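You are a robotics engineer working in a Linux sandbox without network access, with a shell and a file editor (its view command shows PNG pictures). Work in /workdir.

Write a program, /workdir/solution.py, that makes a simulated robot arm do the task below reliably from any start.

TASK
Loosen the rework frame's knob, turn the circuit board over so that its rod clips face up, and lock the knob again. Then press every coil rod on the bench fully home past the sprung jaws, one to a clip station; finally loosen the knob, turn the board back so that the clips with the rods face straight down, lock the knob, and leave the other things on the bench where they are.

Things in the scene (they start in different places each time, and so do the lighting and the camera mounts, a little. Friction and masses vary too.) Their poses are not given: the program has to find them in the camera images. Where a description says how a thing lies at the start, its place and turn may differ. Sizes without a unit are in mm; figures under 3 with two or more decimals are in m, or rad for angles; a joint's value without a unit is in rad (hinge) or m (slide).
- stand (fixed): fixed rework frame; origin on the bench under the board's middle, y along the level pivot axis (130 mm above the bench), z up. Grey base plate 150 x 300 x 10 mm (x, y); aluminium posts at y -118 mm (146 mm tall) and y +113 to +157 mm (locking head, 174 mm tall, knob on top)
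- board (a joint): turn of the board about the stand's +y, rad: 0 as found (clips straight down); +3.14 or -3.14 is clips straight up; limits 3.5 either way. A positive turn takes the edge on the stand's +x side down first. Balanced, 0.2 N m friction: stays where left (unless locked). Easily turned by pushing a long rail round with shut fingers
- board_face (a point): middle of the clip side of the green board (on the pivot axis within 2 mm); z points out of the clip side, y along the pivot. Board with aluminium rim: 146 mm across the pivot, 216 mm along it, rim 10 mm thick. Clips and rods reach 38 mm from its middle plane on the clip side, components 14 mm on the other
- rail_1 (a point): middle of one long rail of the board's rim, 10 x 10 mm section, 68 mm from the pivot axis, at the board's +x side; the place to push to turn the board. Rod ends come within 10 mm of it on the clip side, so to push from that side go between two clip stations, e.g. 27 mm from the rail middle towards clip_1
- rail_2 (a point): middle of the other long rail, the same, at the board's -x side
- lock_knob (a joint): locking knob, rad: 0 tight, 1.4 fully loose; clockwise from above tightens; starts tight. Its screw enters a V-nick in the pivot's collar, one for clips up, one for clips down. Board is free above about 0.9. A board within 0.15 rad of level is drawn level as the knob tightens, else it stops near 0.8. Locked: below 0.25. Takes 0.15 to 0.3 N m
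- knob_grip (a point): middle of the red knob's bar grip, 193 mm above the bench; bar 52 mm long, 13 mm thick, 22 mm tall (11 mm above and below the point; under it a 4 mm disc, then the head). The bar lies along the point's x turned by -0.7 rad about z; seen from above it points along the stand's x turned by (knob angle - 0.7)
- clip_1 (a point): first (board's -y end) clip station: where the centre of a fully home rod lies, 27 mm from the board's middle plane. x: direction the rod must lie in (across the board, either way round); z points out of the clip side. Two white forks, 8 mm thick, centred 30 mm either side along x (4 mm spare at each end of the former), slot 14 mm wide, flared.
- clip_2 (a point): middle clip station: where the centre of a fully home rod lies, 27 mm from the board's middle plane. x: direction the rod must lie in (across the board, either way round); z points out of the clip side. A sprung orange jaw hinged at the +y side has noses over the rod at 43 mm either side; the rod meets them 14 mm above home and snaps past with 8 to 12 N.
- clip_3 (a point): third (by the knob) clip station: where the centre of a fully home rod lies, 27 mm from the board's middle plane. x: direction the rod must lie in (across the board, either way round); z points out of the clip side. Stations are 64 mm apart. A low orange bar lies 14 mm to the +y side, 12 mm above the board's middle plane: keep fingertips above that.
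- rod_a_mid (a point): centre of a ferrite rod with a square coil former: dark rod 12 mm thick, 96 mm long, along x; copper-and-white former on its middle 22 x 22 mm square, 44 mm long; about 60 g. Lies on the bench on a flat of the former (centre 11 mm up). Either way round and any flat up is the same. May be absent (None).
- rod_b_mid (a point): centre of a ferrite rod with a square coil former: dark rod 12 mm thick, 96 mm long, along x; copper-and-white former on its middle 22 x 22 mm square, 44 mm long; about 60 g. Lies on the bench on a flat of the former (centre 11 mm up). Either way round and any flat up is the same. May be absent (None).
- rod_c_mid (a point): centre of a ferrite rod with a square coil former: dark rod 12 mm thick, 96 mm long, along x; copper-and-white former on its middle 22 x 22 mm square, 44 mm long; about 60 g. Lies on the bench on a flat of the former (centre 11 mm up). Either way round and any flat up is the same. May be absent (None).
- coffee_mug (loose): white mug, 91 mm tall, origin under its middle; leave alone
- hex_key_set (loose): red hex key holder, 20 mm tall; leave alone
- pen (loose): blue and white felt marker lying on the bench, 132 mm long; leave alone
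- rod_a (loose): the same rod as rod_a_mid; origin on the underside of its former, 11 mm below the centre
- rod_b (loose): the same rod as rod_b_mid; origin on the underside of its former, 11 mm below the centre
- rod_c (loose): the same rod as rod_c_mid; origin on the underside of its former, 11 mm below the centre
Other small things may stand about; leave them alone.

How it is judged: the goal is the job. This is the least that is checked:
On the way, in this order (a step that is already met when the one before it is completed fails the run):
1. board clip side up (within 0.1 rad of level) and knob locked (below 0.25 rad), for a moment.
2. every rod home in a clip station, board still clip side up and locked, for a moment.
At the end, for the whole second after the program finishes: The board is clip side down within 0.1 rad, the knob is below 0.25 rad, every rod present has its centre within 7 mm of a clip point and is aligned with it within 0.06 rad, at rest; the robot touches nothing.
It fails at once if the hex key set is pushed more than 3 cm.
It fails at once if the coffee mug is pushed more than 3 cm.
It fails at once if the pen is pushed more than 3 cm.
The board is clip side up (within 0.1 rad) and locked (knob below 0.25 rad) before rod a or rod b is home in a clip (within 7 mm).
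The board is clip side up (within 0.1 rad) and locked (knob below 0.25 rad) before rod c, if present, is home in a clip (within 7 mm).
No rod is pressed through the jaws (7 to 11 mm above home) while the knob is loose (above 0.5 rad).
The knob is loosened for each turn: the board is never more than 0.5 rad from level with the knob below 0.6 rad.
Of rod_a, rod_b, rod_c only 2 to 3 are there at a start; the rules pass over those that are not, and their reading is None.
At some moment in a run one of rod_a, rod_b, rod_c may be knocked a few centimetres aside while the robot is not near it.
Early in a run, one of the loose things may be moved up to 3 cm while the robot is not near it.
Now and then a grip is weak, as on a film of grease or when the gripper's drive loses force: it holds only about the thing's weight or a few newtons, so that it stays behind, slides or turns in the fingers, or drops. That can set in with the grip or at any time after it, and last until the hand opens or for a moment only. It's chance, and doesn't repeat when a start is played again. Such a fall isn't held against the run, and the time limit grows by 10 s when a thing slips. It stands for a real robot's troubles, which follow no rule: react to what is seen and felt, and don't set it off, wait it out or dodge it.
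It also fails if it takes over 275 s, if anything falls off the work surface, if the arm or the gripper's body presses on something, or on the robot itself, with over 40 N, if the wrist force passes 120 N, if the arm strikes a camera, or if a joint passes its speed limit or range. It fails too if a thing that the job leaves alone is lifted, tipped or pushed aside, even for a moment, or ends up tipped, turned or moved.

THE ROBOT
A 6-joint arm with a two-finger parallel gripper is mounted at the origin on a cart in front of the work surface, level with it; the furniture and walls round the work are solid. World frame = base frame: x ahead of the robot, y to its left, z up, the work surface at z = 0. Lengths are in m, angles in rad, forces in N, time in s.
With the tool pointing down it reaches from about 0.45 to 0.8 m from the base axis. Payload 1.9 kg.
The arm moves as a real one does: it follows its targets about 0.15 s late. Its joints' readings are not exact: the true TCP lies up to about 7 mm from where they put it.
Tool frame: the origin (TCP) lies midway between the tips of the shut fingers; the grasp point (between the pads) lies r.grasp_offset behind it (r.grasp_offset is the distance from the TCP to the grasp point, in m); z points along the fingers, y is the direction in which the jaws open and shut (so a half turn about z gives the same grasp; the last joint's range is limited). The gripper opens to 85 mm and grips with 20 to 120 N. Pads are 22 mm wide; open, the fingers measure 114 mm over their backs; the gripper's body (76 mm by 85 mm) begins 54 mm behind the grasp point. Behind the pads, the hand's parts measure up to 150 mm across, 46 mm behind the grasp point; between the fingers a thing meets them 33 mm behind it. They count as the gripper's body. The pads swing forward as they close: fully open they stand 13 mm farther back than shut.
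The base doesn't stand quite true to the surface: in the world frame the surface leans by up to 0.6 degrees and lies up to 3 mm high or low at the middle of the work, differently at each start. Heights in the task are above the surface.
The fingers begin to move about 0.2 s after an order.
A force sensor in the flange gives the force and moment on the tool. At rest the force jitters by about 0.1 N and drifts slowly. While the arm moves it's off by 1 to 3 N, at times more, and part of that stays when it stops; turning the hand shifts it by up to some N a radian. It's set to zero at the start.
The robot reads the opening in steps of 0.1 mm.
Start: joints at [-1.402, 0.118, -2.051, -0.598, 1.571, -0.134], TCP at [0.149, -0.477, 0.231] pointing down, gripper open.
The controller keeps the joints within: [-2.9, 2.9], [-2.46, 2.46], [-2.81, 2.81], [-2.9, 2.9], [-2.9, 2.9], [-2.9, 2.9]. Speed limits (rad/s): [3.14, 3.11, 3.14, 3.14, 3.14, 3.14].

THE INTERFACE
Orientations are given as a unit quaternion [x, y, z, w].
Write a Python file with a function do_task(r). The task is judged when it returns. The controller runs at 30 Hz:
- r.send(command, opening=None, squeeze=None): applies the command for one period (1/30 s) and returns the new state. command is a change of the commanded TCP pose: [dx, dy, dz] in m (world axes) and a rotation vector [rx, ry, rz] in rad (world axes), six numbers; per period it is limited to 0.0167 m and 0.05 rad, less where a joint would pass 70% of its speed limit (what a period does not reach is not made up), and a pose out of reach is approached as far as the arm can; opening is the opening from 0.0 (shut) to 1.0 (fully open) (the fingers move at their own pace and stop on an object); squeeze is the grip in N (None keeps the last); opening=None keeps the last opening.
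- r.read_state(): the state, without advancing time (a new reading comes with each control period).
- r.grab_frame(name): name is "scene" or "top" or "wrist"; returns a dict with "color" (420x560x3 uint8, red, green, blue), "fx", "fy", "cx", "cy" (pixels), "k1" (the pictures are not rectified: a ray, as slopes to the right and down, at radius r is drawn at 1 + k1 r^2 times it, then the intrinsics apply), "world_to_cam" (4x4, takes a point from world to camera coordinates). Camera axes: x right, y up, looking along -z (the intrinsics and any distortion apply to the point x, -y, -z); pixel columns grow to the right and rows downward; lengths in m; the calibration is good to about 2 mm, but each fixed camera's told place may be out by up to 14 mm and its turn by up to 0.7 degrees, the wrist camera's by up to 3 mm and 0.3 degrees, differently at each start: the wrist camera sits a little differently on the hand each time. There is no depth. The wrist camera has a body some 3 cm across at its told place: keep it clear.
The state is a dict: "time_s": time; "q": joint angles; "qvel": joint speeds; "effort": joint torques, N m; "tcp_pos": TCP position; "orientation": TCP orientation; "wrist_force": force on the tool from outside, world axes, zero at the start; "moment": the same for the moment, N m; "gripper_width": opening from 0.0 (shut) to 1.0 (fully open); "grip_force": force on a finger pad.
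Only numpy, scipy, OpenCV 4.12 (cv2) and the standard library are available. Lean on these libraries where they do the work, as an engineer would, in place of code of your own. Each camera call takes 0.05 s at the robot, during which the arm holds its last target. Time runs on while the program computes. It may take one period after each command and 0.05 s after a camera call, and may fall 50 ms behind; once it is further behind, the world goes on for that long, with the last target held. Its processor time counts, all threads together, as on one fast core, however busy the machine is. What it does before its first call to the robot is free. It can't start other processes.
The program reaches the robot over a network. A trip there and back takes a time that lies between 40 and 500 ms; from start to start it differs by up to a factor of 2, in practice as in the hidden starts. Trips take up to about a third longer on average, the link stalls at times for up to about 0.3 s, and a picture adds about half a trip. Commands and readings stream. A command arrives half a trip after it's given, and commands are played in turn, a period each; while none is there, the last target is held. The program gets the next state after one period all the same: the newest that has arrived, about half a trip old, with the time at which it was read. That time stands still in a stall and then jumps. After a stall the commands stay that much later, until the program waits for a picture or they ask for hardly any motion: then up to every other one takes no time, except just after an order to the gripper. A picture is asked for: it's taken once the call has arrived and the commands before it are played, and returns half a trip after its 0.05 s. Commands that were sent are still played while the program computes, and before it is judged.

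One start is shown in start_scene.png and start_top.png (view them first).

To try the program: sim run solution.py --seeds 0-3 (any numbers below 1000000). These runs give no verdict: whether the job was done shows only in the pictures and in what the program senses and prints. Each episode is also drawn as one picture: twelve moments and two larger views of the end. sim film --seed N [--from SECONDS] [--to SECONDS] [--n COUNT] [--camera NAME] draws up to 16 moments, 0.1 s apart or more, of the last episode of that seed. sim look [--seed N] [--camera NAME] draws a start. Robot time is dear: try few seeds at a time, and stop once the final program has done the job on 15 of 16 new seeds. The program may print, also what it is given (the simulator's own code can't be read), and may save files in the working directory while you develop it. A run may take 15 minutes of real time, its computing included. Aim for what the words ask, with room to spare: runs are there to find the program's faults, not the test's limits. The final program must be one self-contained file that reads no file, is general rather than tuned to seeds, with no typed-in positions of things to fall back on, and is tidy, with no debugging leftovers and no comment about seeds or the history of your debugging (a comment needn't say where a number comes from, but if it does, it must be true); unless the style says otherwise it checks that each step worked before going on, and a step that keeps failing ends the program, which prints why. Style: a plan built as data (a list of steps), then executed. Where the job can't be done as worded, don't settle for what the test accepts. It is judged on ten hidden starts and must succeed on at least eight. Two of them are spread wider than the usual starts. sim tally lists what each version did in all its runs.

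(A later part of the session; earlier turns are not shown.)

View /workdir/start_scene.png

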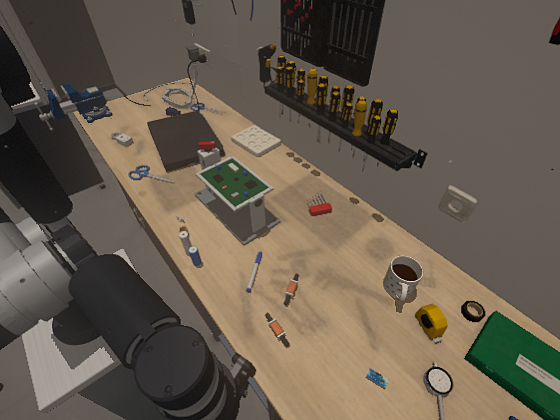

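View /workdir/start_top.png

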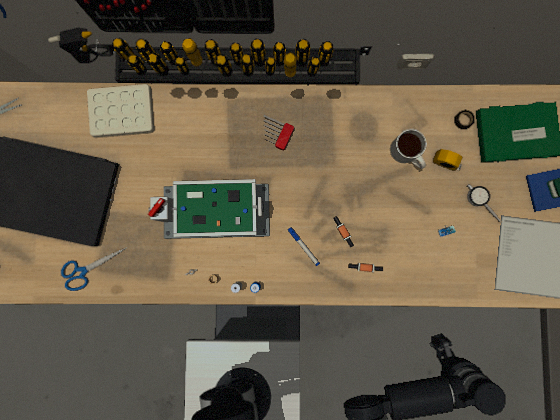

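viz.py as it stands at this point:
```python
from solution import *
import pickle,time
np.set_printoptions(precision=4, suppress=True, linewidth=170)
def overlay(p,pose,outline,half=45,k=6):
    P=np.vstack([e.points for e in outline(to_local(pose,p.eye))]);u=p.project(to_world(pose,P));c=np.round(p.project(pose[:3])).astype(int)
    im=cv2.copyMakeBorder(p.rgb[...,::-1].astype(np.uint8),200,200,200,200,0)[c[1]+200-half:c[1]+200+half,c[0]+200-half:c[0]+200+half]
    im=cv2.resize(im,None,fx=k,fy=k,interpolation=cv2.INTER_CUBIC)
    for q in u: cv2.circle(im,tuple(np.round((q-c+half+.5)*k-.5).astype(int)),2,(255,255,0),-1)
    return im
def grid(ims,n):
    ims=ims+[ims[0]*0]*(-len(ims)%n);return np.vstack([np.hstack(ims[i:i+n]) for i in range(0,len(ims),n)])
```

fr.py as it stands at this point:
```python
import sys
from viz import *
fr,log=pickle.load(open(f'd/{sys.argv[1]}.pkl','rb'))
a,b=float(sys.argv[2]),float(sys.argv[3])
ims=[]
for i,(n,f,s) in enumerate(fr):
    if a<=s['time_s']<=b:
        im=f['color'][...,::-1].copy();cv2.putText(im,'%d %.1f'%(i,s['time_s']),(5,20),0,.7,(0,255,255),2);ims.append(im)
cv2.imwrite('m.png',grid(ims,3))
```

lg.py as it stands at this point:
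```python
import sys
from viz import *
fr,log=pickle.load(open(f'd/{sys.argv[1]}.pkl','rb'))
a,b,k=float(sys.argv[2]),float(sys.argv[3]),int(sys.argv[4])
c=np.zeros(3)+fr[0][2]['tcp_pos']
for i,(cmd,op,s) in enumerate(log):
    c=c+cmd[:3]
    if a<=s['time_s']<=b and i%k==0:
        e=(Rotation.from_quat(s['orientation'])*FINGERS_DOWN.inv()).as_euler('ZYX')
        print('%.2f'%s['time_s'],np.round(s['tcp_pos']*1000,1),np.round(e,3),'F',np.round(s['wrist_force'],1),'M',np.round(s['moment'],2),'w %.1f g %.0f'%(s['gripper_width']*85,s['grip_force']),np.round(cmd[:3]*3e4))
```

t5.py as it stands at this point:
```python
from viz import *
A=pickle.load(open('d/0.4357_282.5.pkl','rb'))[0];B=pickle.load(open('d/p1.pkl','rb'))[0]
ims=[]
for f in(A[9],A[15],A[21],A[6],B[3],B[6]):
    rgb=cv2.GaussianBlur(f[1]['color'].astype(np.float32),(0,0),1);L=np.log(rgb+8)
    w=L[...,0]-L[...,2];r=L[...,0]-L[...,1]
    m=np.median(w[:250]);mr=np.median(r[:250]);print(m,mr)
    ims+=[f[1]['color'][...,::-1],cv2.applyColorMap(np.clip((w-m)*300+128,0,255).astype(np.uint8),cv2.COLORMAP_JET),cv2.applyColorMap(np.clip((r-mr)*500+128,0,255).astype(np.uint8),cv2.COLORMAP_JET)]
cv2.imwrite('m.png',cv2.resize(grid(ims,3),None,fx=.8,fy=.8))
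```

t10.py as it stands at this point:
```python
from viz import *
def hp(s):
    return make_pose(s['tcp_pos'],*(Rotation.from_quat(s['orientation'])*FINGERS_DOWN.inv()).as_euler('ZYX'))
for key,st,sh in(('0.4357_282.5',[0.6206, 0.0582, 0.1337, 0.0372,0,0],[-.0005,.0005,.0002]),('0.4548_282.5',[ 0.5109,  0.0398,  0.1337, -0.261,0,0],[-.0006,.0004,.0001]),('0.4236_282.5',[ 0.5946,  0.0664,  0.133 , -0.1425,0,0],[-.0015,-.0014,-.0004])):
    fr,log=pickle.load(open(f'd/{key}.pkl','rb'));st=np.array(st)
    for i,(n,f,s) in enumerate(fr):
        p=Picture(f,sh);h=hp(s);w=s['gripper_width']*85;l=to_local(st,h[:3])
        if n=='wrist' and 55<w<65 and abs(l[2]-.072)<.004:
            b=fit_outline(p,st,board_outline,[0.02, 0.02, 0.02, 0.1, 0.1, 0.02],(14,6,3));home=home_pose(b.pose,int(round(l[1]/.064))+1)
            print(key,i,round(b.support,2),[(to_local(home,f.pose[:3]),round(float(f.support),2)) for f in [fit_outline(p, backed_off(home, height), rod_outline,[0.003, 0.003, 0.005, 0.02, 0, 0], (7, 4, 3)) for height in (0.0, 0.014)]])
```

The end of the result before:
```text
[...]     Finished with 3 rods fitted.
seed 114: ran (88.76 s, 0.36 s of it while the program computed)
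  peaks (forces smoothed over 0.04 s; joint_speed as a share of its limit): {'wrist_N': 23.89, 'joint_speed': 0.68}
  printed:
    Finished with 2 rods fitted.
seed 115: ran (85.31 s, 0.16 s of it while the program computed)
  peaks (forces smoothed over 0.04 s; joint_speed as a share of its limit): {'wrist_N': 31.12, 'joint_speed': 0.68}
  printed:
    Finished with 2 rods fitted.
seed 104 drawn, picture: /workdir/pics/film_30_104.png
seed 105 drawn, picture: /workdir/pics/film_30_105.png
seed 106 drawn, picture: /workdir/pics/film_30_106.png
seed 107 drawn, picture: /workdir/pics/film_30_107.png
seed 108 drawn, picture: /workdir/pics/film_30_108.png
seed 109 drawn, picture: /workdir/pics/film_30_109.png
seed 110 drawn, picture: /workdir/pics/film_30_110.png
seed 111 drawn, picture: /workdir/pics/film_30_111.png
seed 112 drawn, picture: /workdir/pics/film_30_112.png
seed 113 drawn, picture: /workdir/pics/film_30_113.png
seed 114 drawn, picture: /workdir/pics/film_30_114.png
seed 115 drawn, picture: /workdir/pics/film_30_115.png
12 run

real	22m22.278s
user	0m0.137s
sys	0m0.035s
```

```bash
cd /workdir; for s in $(seq 100 115); do sim look --seed $s --camera top; done > looks.txt; python3 - <<'E'
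import cv2,numpy as np,glob
L=[l.split()[-1] for l in open('looks.txt')]
rows=[]
for s,l in zip(range(100,116),L):
    f=cv2.imread(glob.glob(f'pics/film_*_{s}.png')[0]);e=cv2.resize(f[675:1125,600:1200],(560,420),interpolation=cv2.INTER_AREA);a=cv2.imread(l)
    sc=cv2.resize(f[500:660,970:1130],(250,250),interpolation=cv2.INTER_CUBIC)
    t=np.hstack([a[70:320,130:480],e[70:320,130:480],sc]);cv2.putText(t,str(s),(5,240),0,.7,(0,0,255),2);rows.append(t)
for k in(0,1): cv2.imwrite(f'm{k}.png',np.vstack([np.hstack(rows[k*8+i:k*8+i+2]) for i in (0,2,4,6)]))
E
sim film --seed 106 --from 49 --to 61 --n 16 --camera wrist; sim tally
```

View /workdir/m0.png

View /workdir/m1.png

```text
picture: /workdir/pics/part_2_106.png
version 1, probe1.py: 1 runs, on seeds 1; peak wrist force 1 N, highest fall 0 mm, largest shift of a thing to be left alone 0 mm
version 2, dev.py: 1 runs, on seeds 3; peak wrist force 41 N, highest fall 0 mm, largest shift of a thing to be left alone 0 mm
version 3, dev.py: 1 runs, on seeds 3; peak wrist force 73 N, highest fall 0 mm, largest shift of a thing to be left alone 23 mm
version 4, dev.py: 3 runs, on seeds 3-5; peak wrist force 44 N, highest fall 0 mm, largest shift of a thing to be left alone 32 mm
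version 5, dev.py: 2 runs, on seeds 1,8; peak wrist force 42 N, highest fall 0 mm, largest shift of a thing to be left alone 0 mm
version 6, devA.py: 1 runs, on seeds 12; peak wrist force 33 N, highest fall 28 mm, largest shift of a thing to be left alone 0 mm
version 7, devB.py: 1 runs, on seeds 2; peak wrist force 36 N, highest fall 171 mm, largest shift of a thing to be left alone 0 mm
version 8, dev.py: 3 runs, on seeds 11,13-14; peak wrist force 54 N, highest fall 0 mm, largest shift of a thing to be left alone 0 mm
version 9, devC.py: 1 runs, on seeds 1; peak wrist force 20 N, highest fall 0 mm, largest shift of a thing to be left alone 0 mm
version 10, solution.py as it stands: 16 runs, on seeds 100-115; peak wrist force 63 N, highest fall 0 mm, largest shift of a thing to be left alone 6 mm
```

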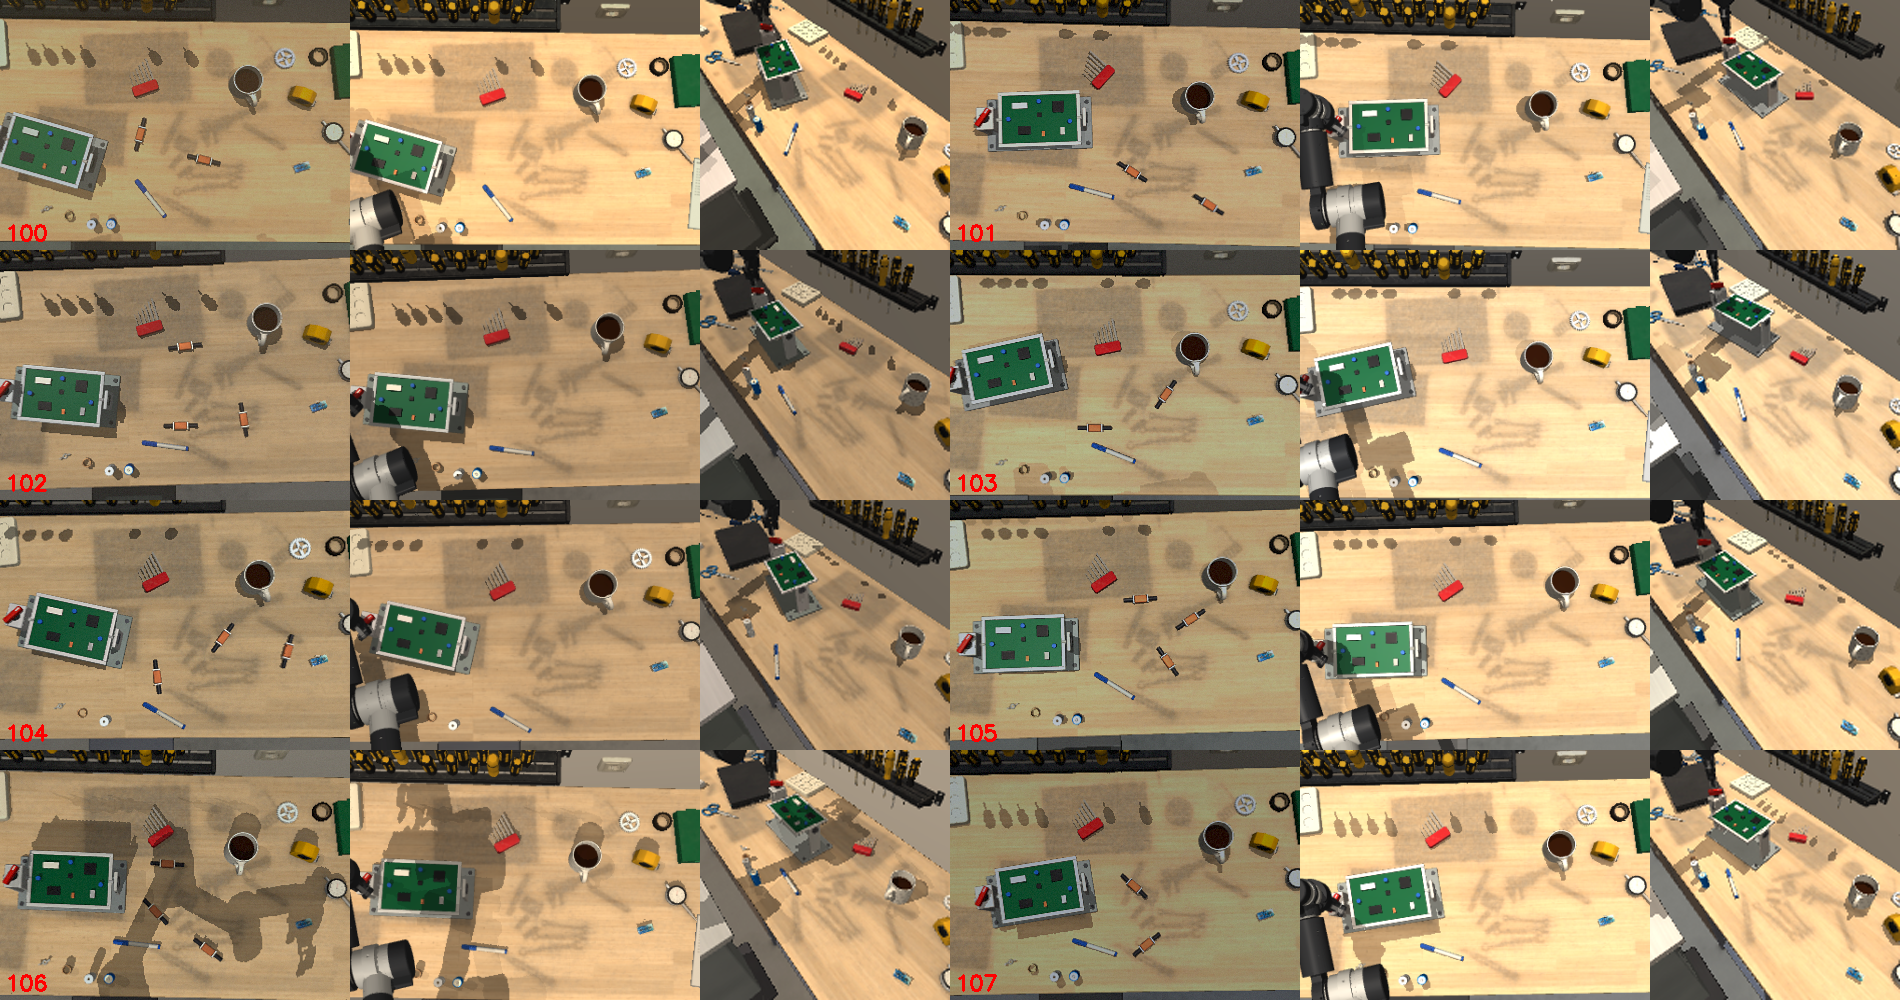

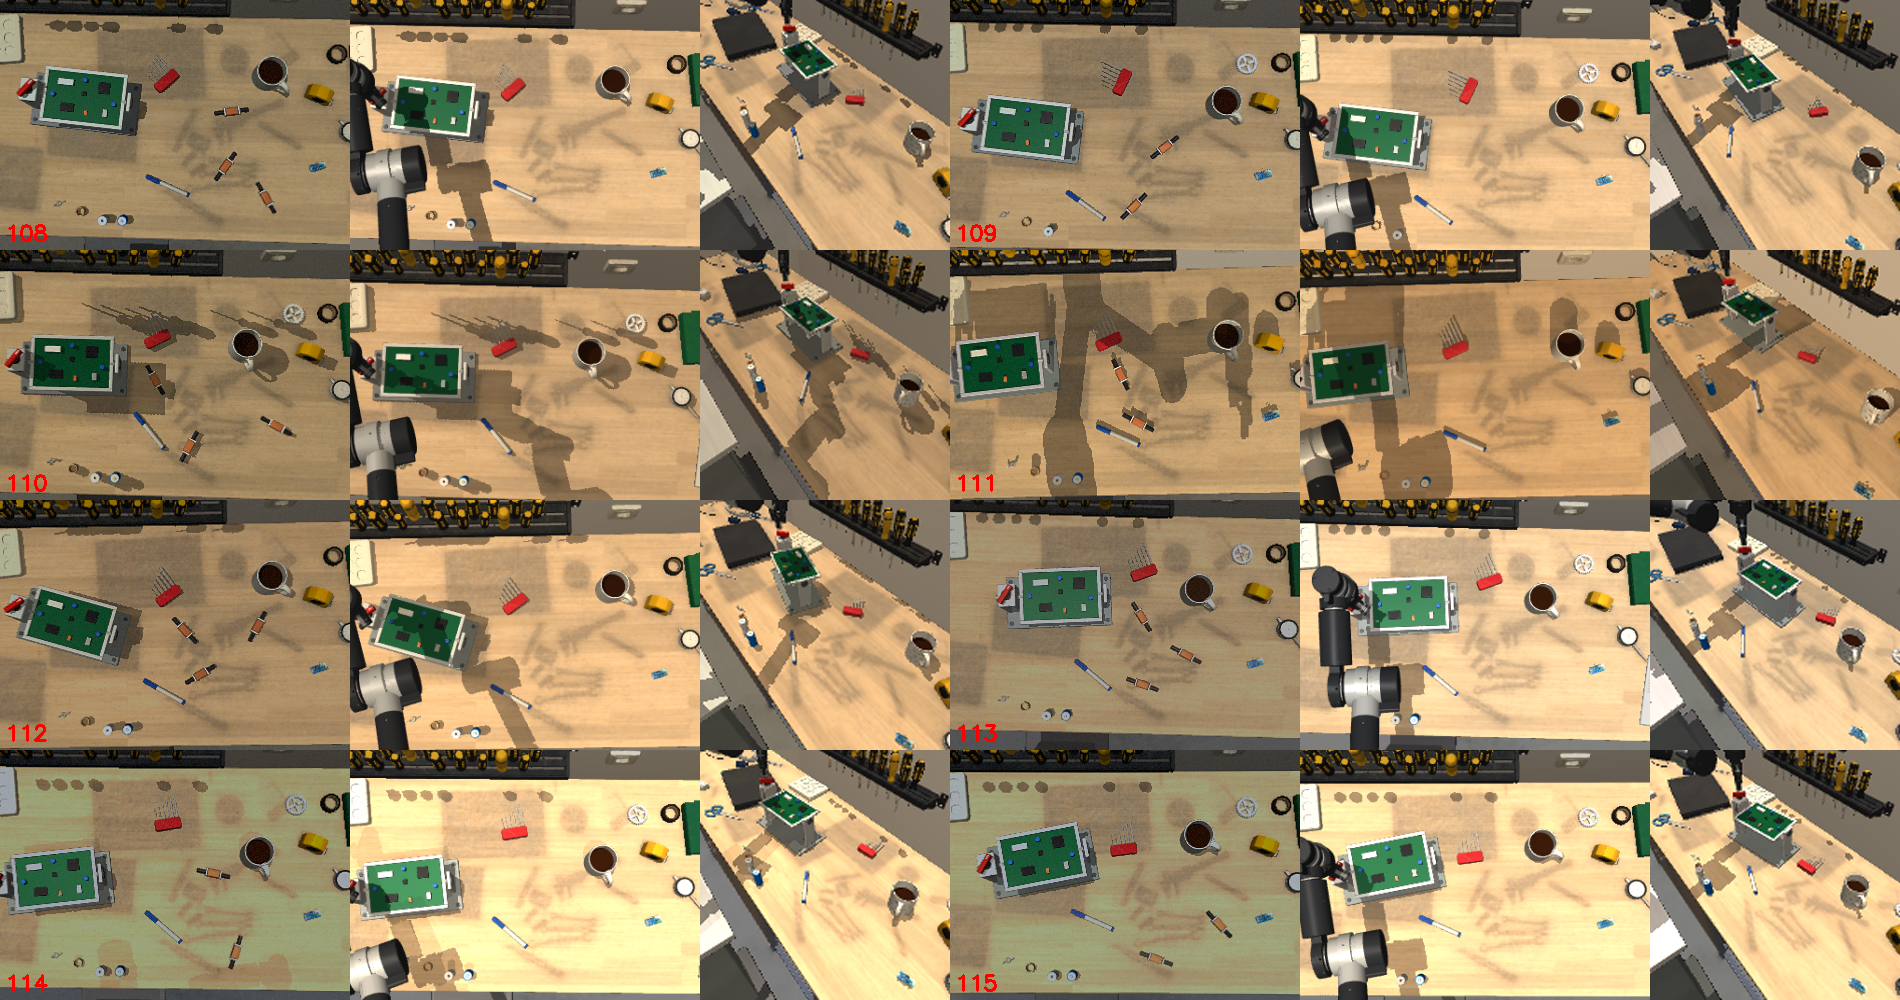

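```bash
cd /workdir; cat > t13.py <<'E'
from viz import *
ims=[]
for key in('0.4357_282.5','0.4548_282.5','0.4236_282.5'):
    fr,log=pickle.load(open(f'd/{key}.pkl','rb'))
    T=[(f,s) for n,f,s in fr if n=='top'][:4]
    for f,s in T:
        im=cv2.resize(f['color'][100:310,230:440,::-1],None,fx=2.2,fy=2.2,interpolation=cv2.INTER_CUBIC);cv2.putText(im,'%.1f'%s['time_s'],(5,20),0,.7,(0,255,255),2);ims.append(im)
cv2.imwrite('m2.png',grid(ims,4))
E
python3 t13.py; python3 fr.py 0.4357_282.5 45 70; python3 lg.py 0.4357_282.5 49.5 53 4
```

View /workdir/m2.png

View /workdir/m.png

View /workdir/pics/part_2_106.png

```text
49.58 [ 404.8 -142.9   40.6] [0.807 0.001 0.006] F [-1.8 -1.1 -0.4] M [-0.    0.02  0.01] w 30.0 g 0 [  0.   0. -10.]
49.70 [ 405.6 -143.2   40.2] [0.807 0.    0.003] F [-2.5 -0.6  0.2] M [-0.    0.02  0.01] w 30.0 g 0 [  0.   0. -15.]
49.84 [ 406.2 -143.5   39.5] [ 0.807 -0.001 -0.   ] F [-1.9 -1.   0. ] M [-0.    0.02  0.01] w 30.0 g 0 [  0.   0. -15.]
49.98 [ 405.9 -143.3   37. ] [ 0.807 -0.     0.001] F [-2.1 -1.2 -0.6] M [-0.    0.02  0.  ] w 30.0 g 0 [  0.   0. -15.]
50.11 [ 405.7 -143.2   34.7] [ 0.807 -0.     0.002] F [-2.7 -1.1 -0.1] M [-0.    0.02  0.  ] w 30.0 g 0 [  0.   0. -15.]
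50.25 [ 405.6 -143.1   32.5] [0.807 0.    0.002] F [-2.6 -0.6  0.2] M [-0.01  0.02  0.01] w 30.0 g 0 [  0.   0. -15.]
50.38 [ 405.4 -143.1   30.5] [0.806 0.    0.003] F [-2.2 -0.6  0.1] M [-0.01  0.02  0.01] w 30.0 g 0 [  0.   0. -15.]
50.52 [ 405.3 -143.    28.3] [0.806 0.    0.003] F [-2.2 -0.9 -0.3] M [-0.02  0.02  0.  ] w 30.0 g 0 [  0.   0. -15.]
50.64 [ 405.1 -142.9   26.4] [0.806 0.    0.003] F [-1.7 -0.6 -0.1] M [-0.01  0.02  0.01] w 30.0 g 0 [  0.   0. -15.]
50.78 [ 404.9 -142.8   24.2] [0.807 0.    0.004] F [-2.  -0.8  0.2] M [-0.    0.02  0.01] w 30.0 g 0 [  0.   0. -15.]
50.91 [ 404.9 -142.8   22.3] [0.807 0.    0.004] F [-2.7 -0.7 -0.2] M [-0.01  0.03  0.01] w 30.0 g 0 [  0.   0. -15.]
51.04 [ 405.4 -143.1   20.5] [0.807 0.    0.003] F [-2.  -0.7  0.2] M [-0.    0.01  0.  ] w 30.0 g 0 [  0.   0. -15.]
51.17 [ 405.6 -143.2   18.6] [0.807 0.    0.002] F [-2.7 -0.7  0.1] M [-0.01  0.02  0.  ] w 30.0 g 0 [  0.   0. -15.]
51.32 [ 405.7 -143.2   16.5] [ 0.806 -0.     0.002] F [-2.1 -0.6 -0.2] M [-0.    0.01  0.  ] w 30.0 g 0 [ 0.  0. -5.]
51.45 [ 405.7 -143.2   14.7] [0.807 0.    0.002] F [-1.9 -0.5 -0.2] M [-0.    0.03  0.01] w 30.0 g 0 [0. 0. 0.]
51.58 [ 405.6 -143.2   14.1] [0.807 0.    0.002] F [-2.3 -0.3 -0.3] M [-0.01  0.03  0.02] w 30.0 g 0 [0. 0. 0.]
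51.71 [ 405.7 -143.4   14.2] [0.807 0.    0.002] F [-2.3 -0.5 -0.4] M [-0.01  0.03  0.01] w 30.0 g 0 [0. 0. 0.]
51.85 [ 405.7 -143.4   14.3] [0.806 0.    0.002] F [-2.4 -0.8 -0.5] M [-0.01  0.03  0.  ] w 28.6 g 0 [0. 0. 0.]
51.98 [ 406.1 -143.6   14.6] [0.806 0.    0.   ] F [-2.2 -0.7  0.7] M [0.02 0.06 0.  ] w 19.7 g 59 [0. 0. 0.]
52.11 [ 406.1 -143.6   14.6] [0.807 0.    0.   ] F [-2.3 -0.6  0.5] M [0.01 0.06 0.01] w 19.7 g 59 [ 0.  0. 30.]
52.25 [ 406.1 -143.6   14.6] [0.806 0.    0.   ] F [-2.2 -0.8 -0.6] M [-0.02 -0.    0.  ] w 19.7 g 59 [  0.   0. 150.]
52.38 [ 405.5 -143.3   20.6] [0.806 0.002 0.006] F [-3.6 -0.7 -1.8] M [-0.01  0.04  0.01] w 19.7 g 59 [  0.   0. 120.]
52.52 [ 407.3 -144.2   39.3] [0.807 0.    0.   ] F [-2.6  0.6 -0.2] M [-0.01  0.02  0.01] w 19.7 g 59 [ 0.  0. 30.]
52.64 [ 408.1 -144.6   52.5] [ 0.807 -0.001 -0.005] F [-1.6 -0.4 -0.4] M [-0.01  0.02 -0.  ] w 19.7 g 59 [  0.   0. 150.]
52.78 [ 405.3 -143.2   61. ] [0.806 0.001 0.005] F [-1.8 -1.  -1.9] M [-0.01  0.03  0.  ] w 19.7 g 59 [  0.   0. 270.]
52.92 [ 404.  -142.5   82.2] [0.807 0.003 0.012] F [-2.5  0.1 -0.3] M [-0.01  0.02  0.  ] w 19.7 g 59 [  0.   0. 360.]
```

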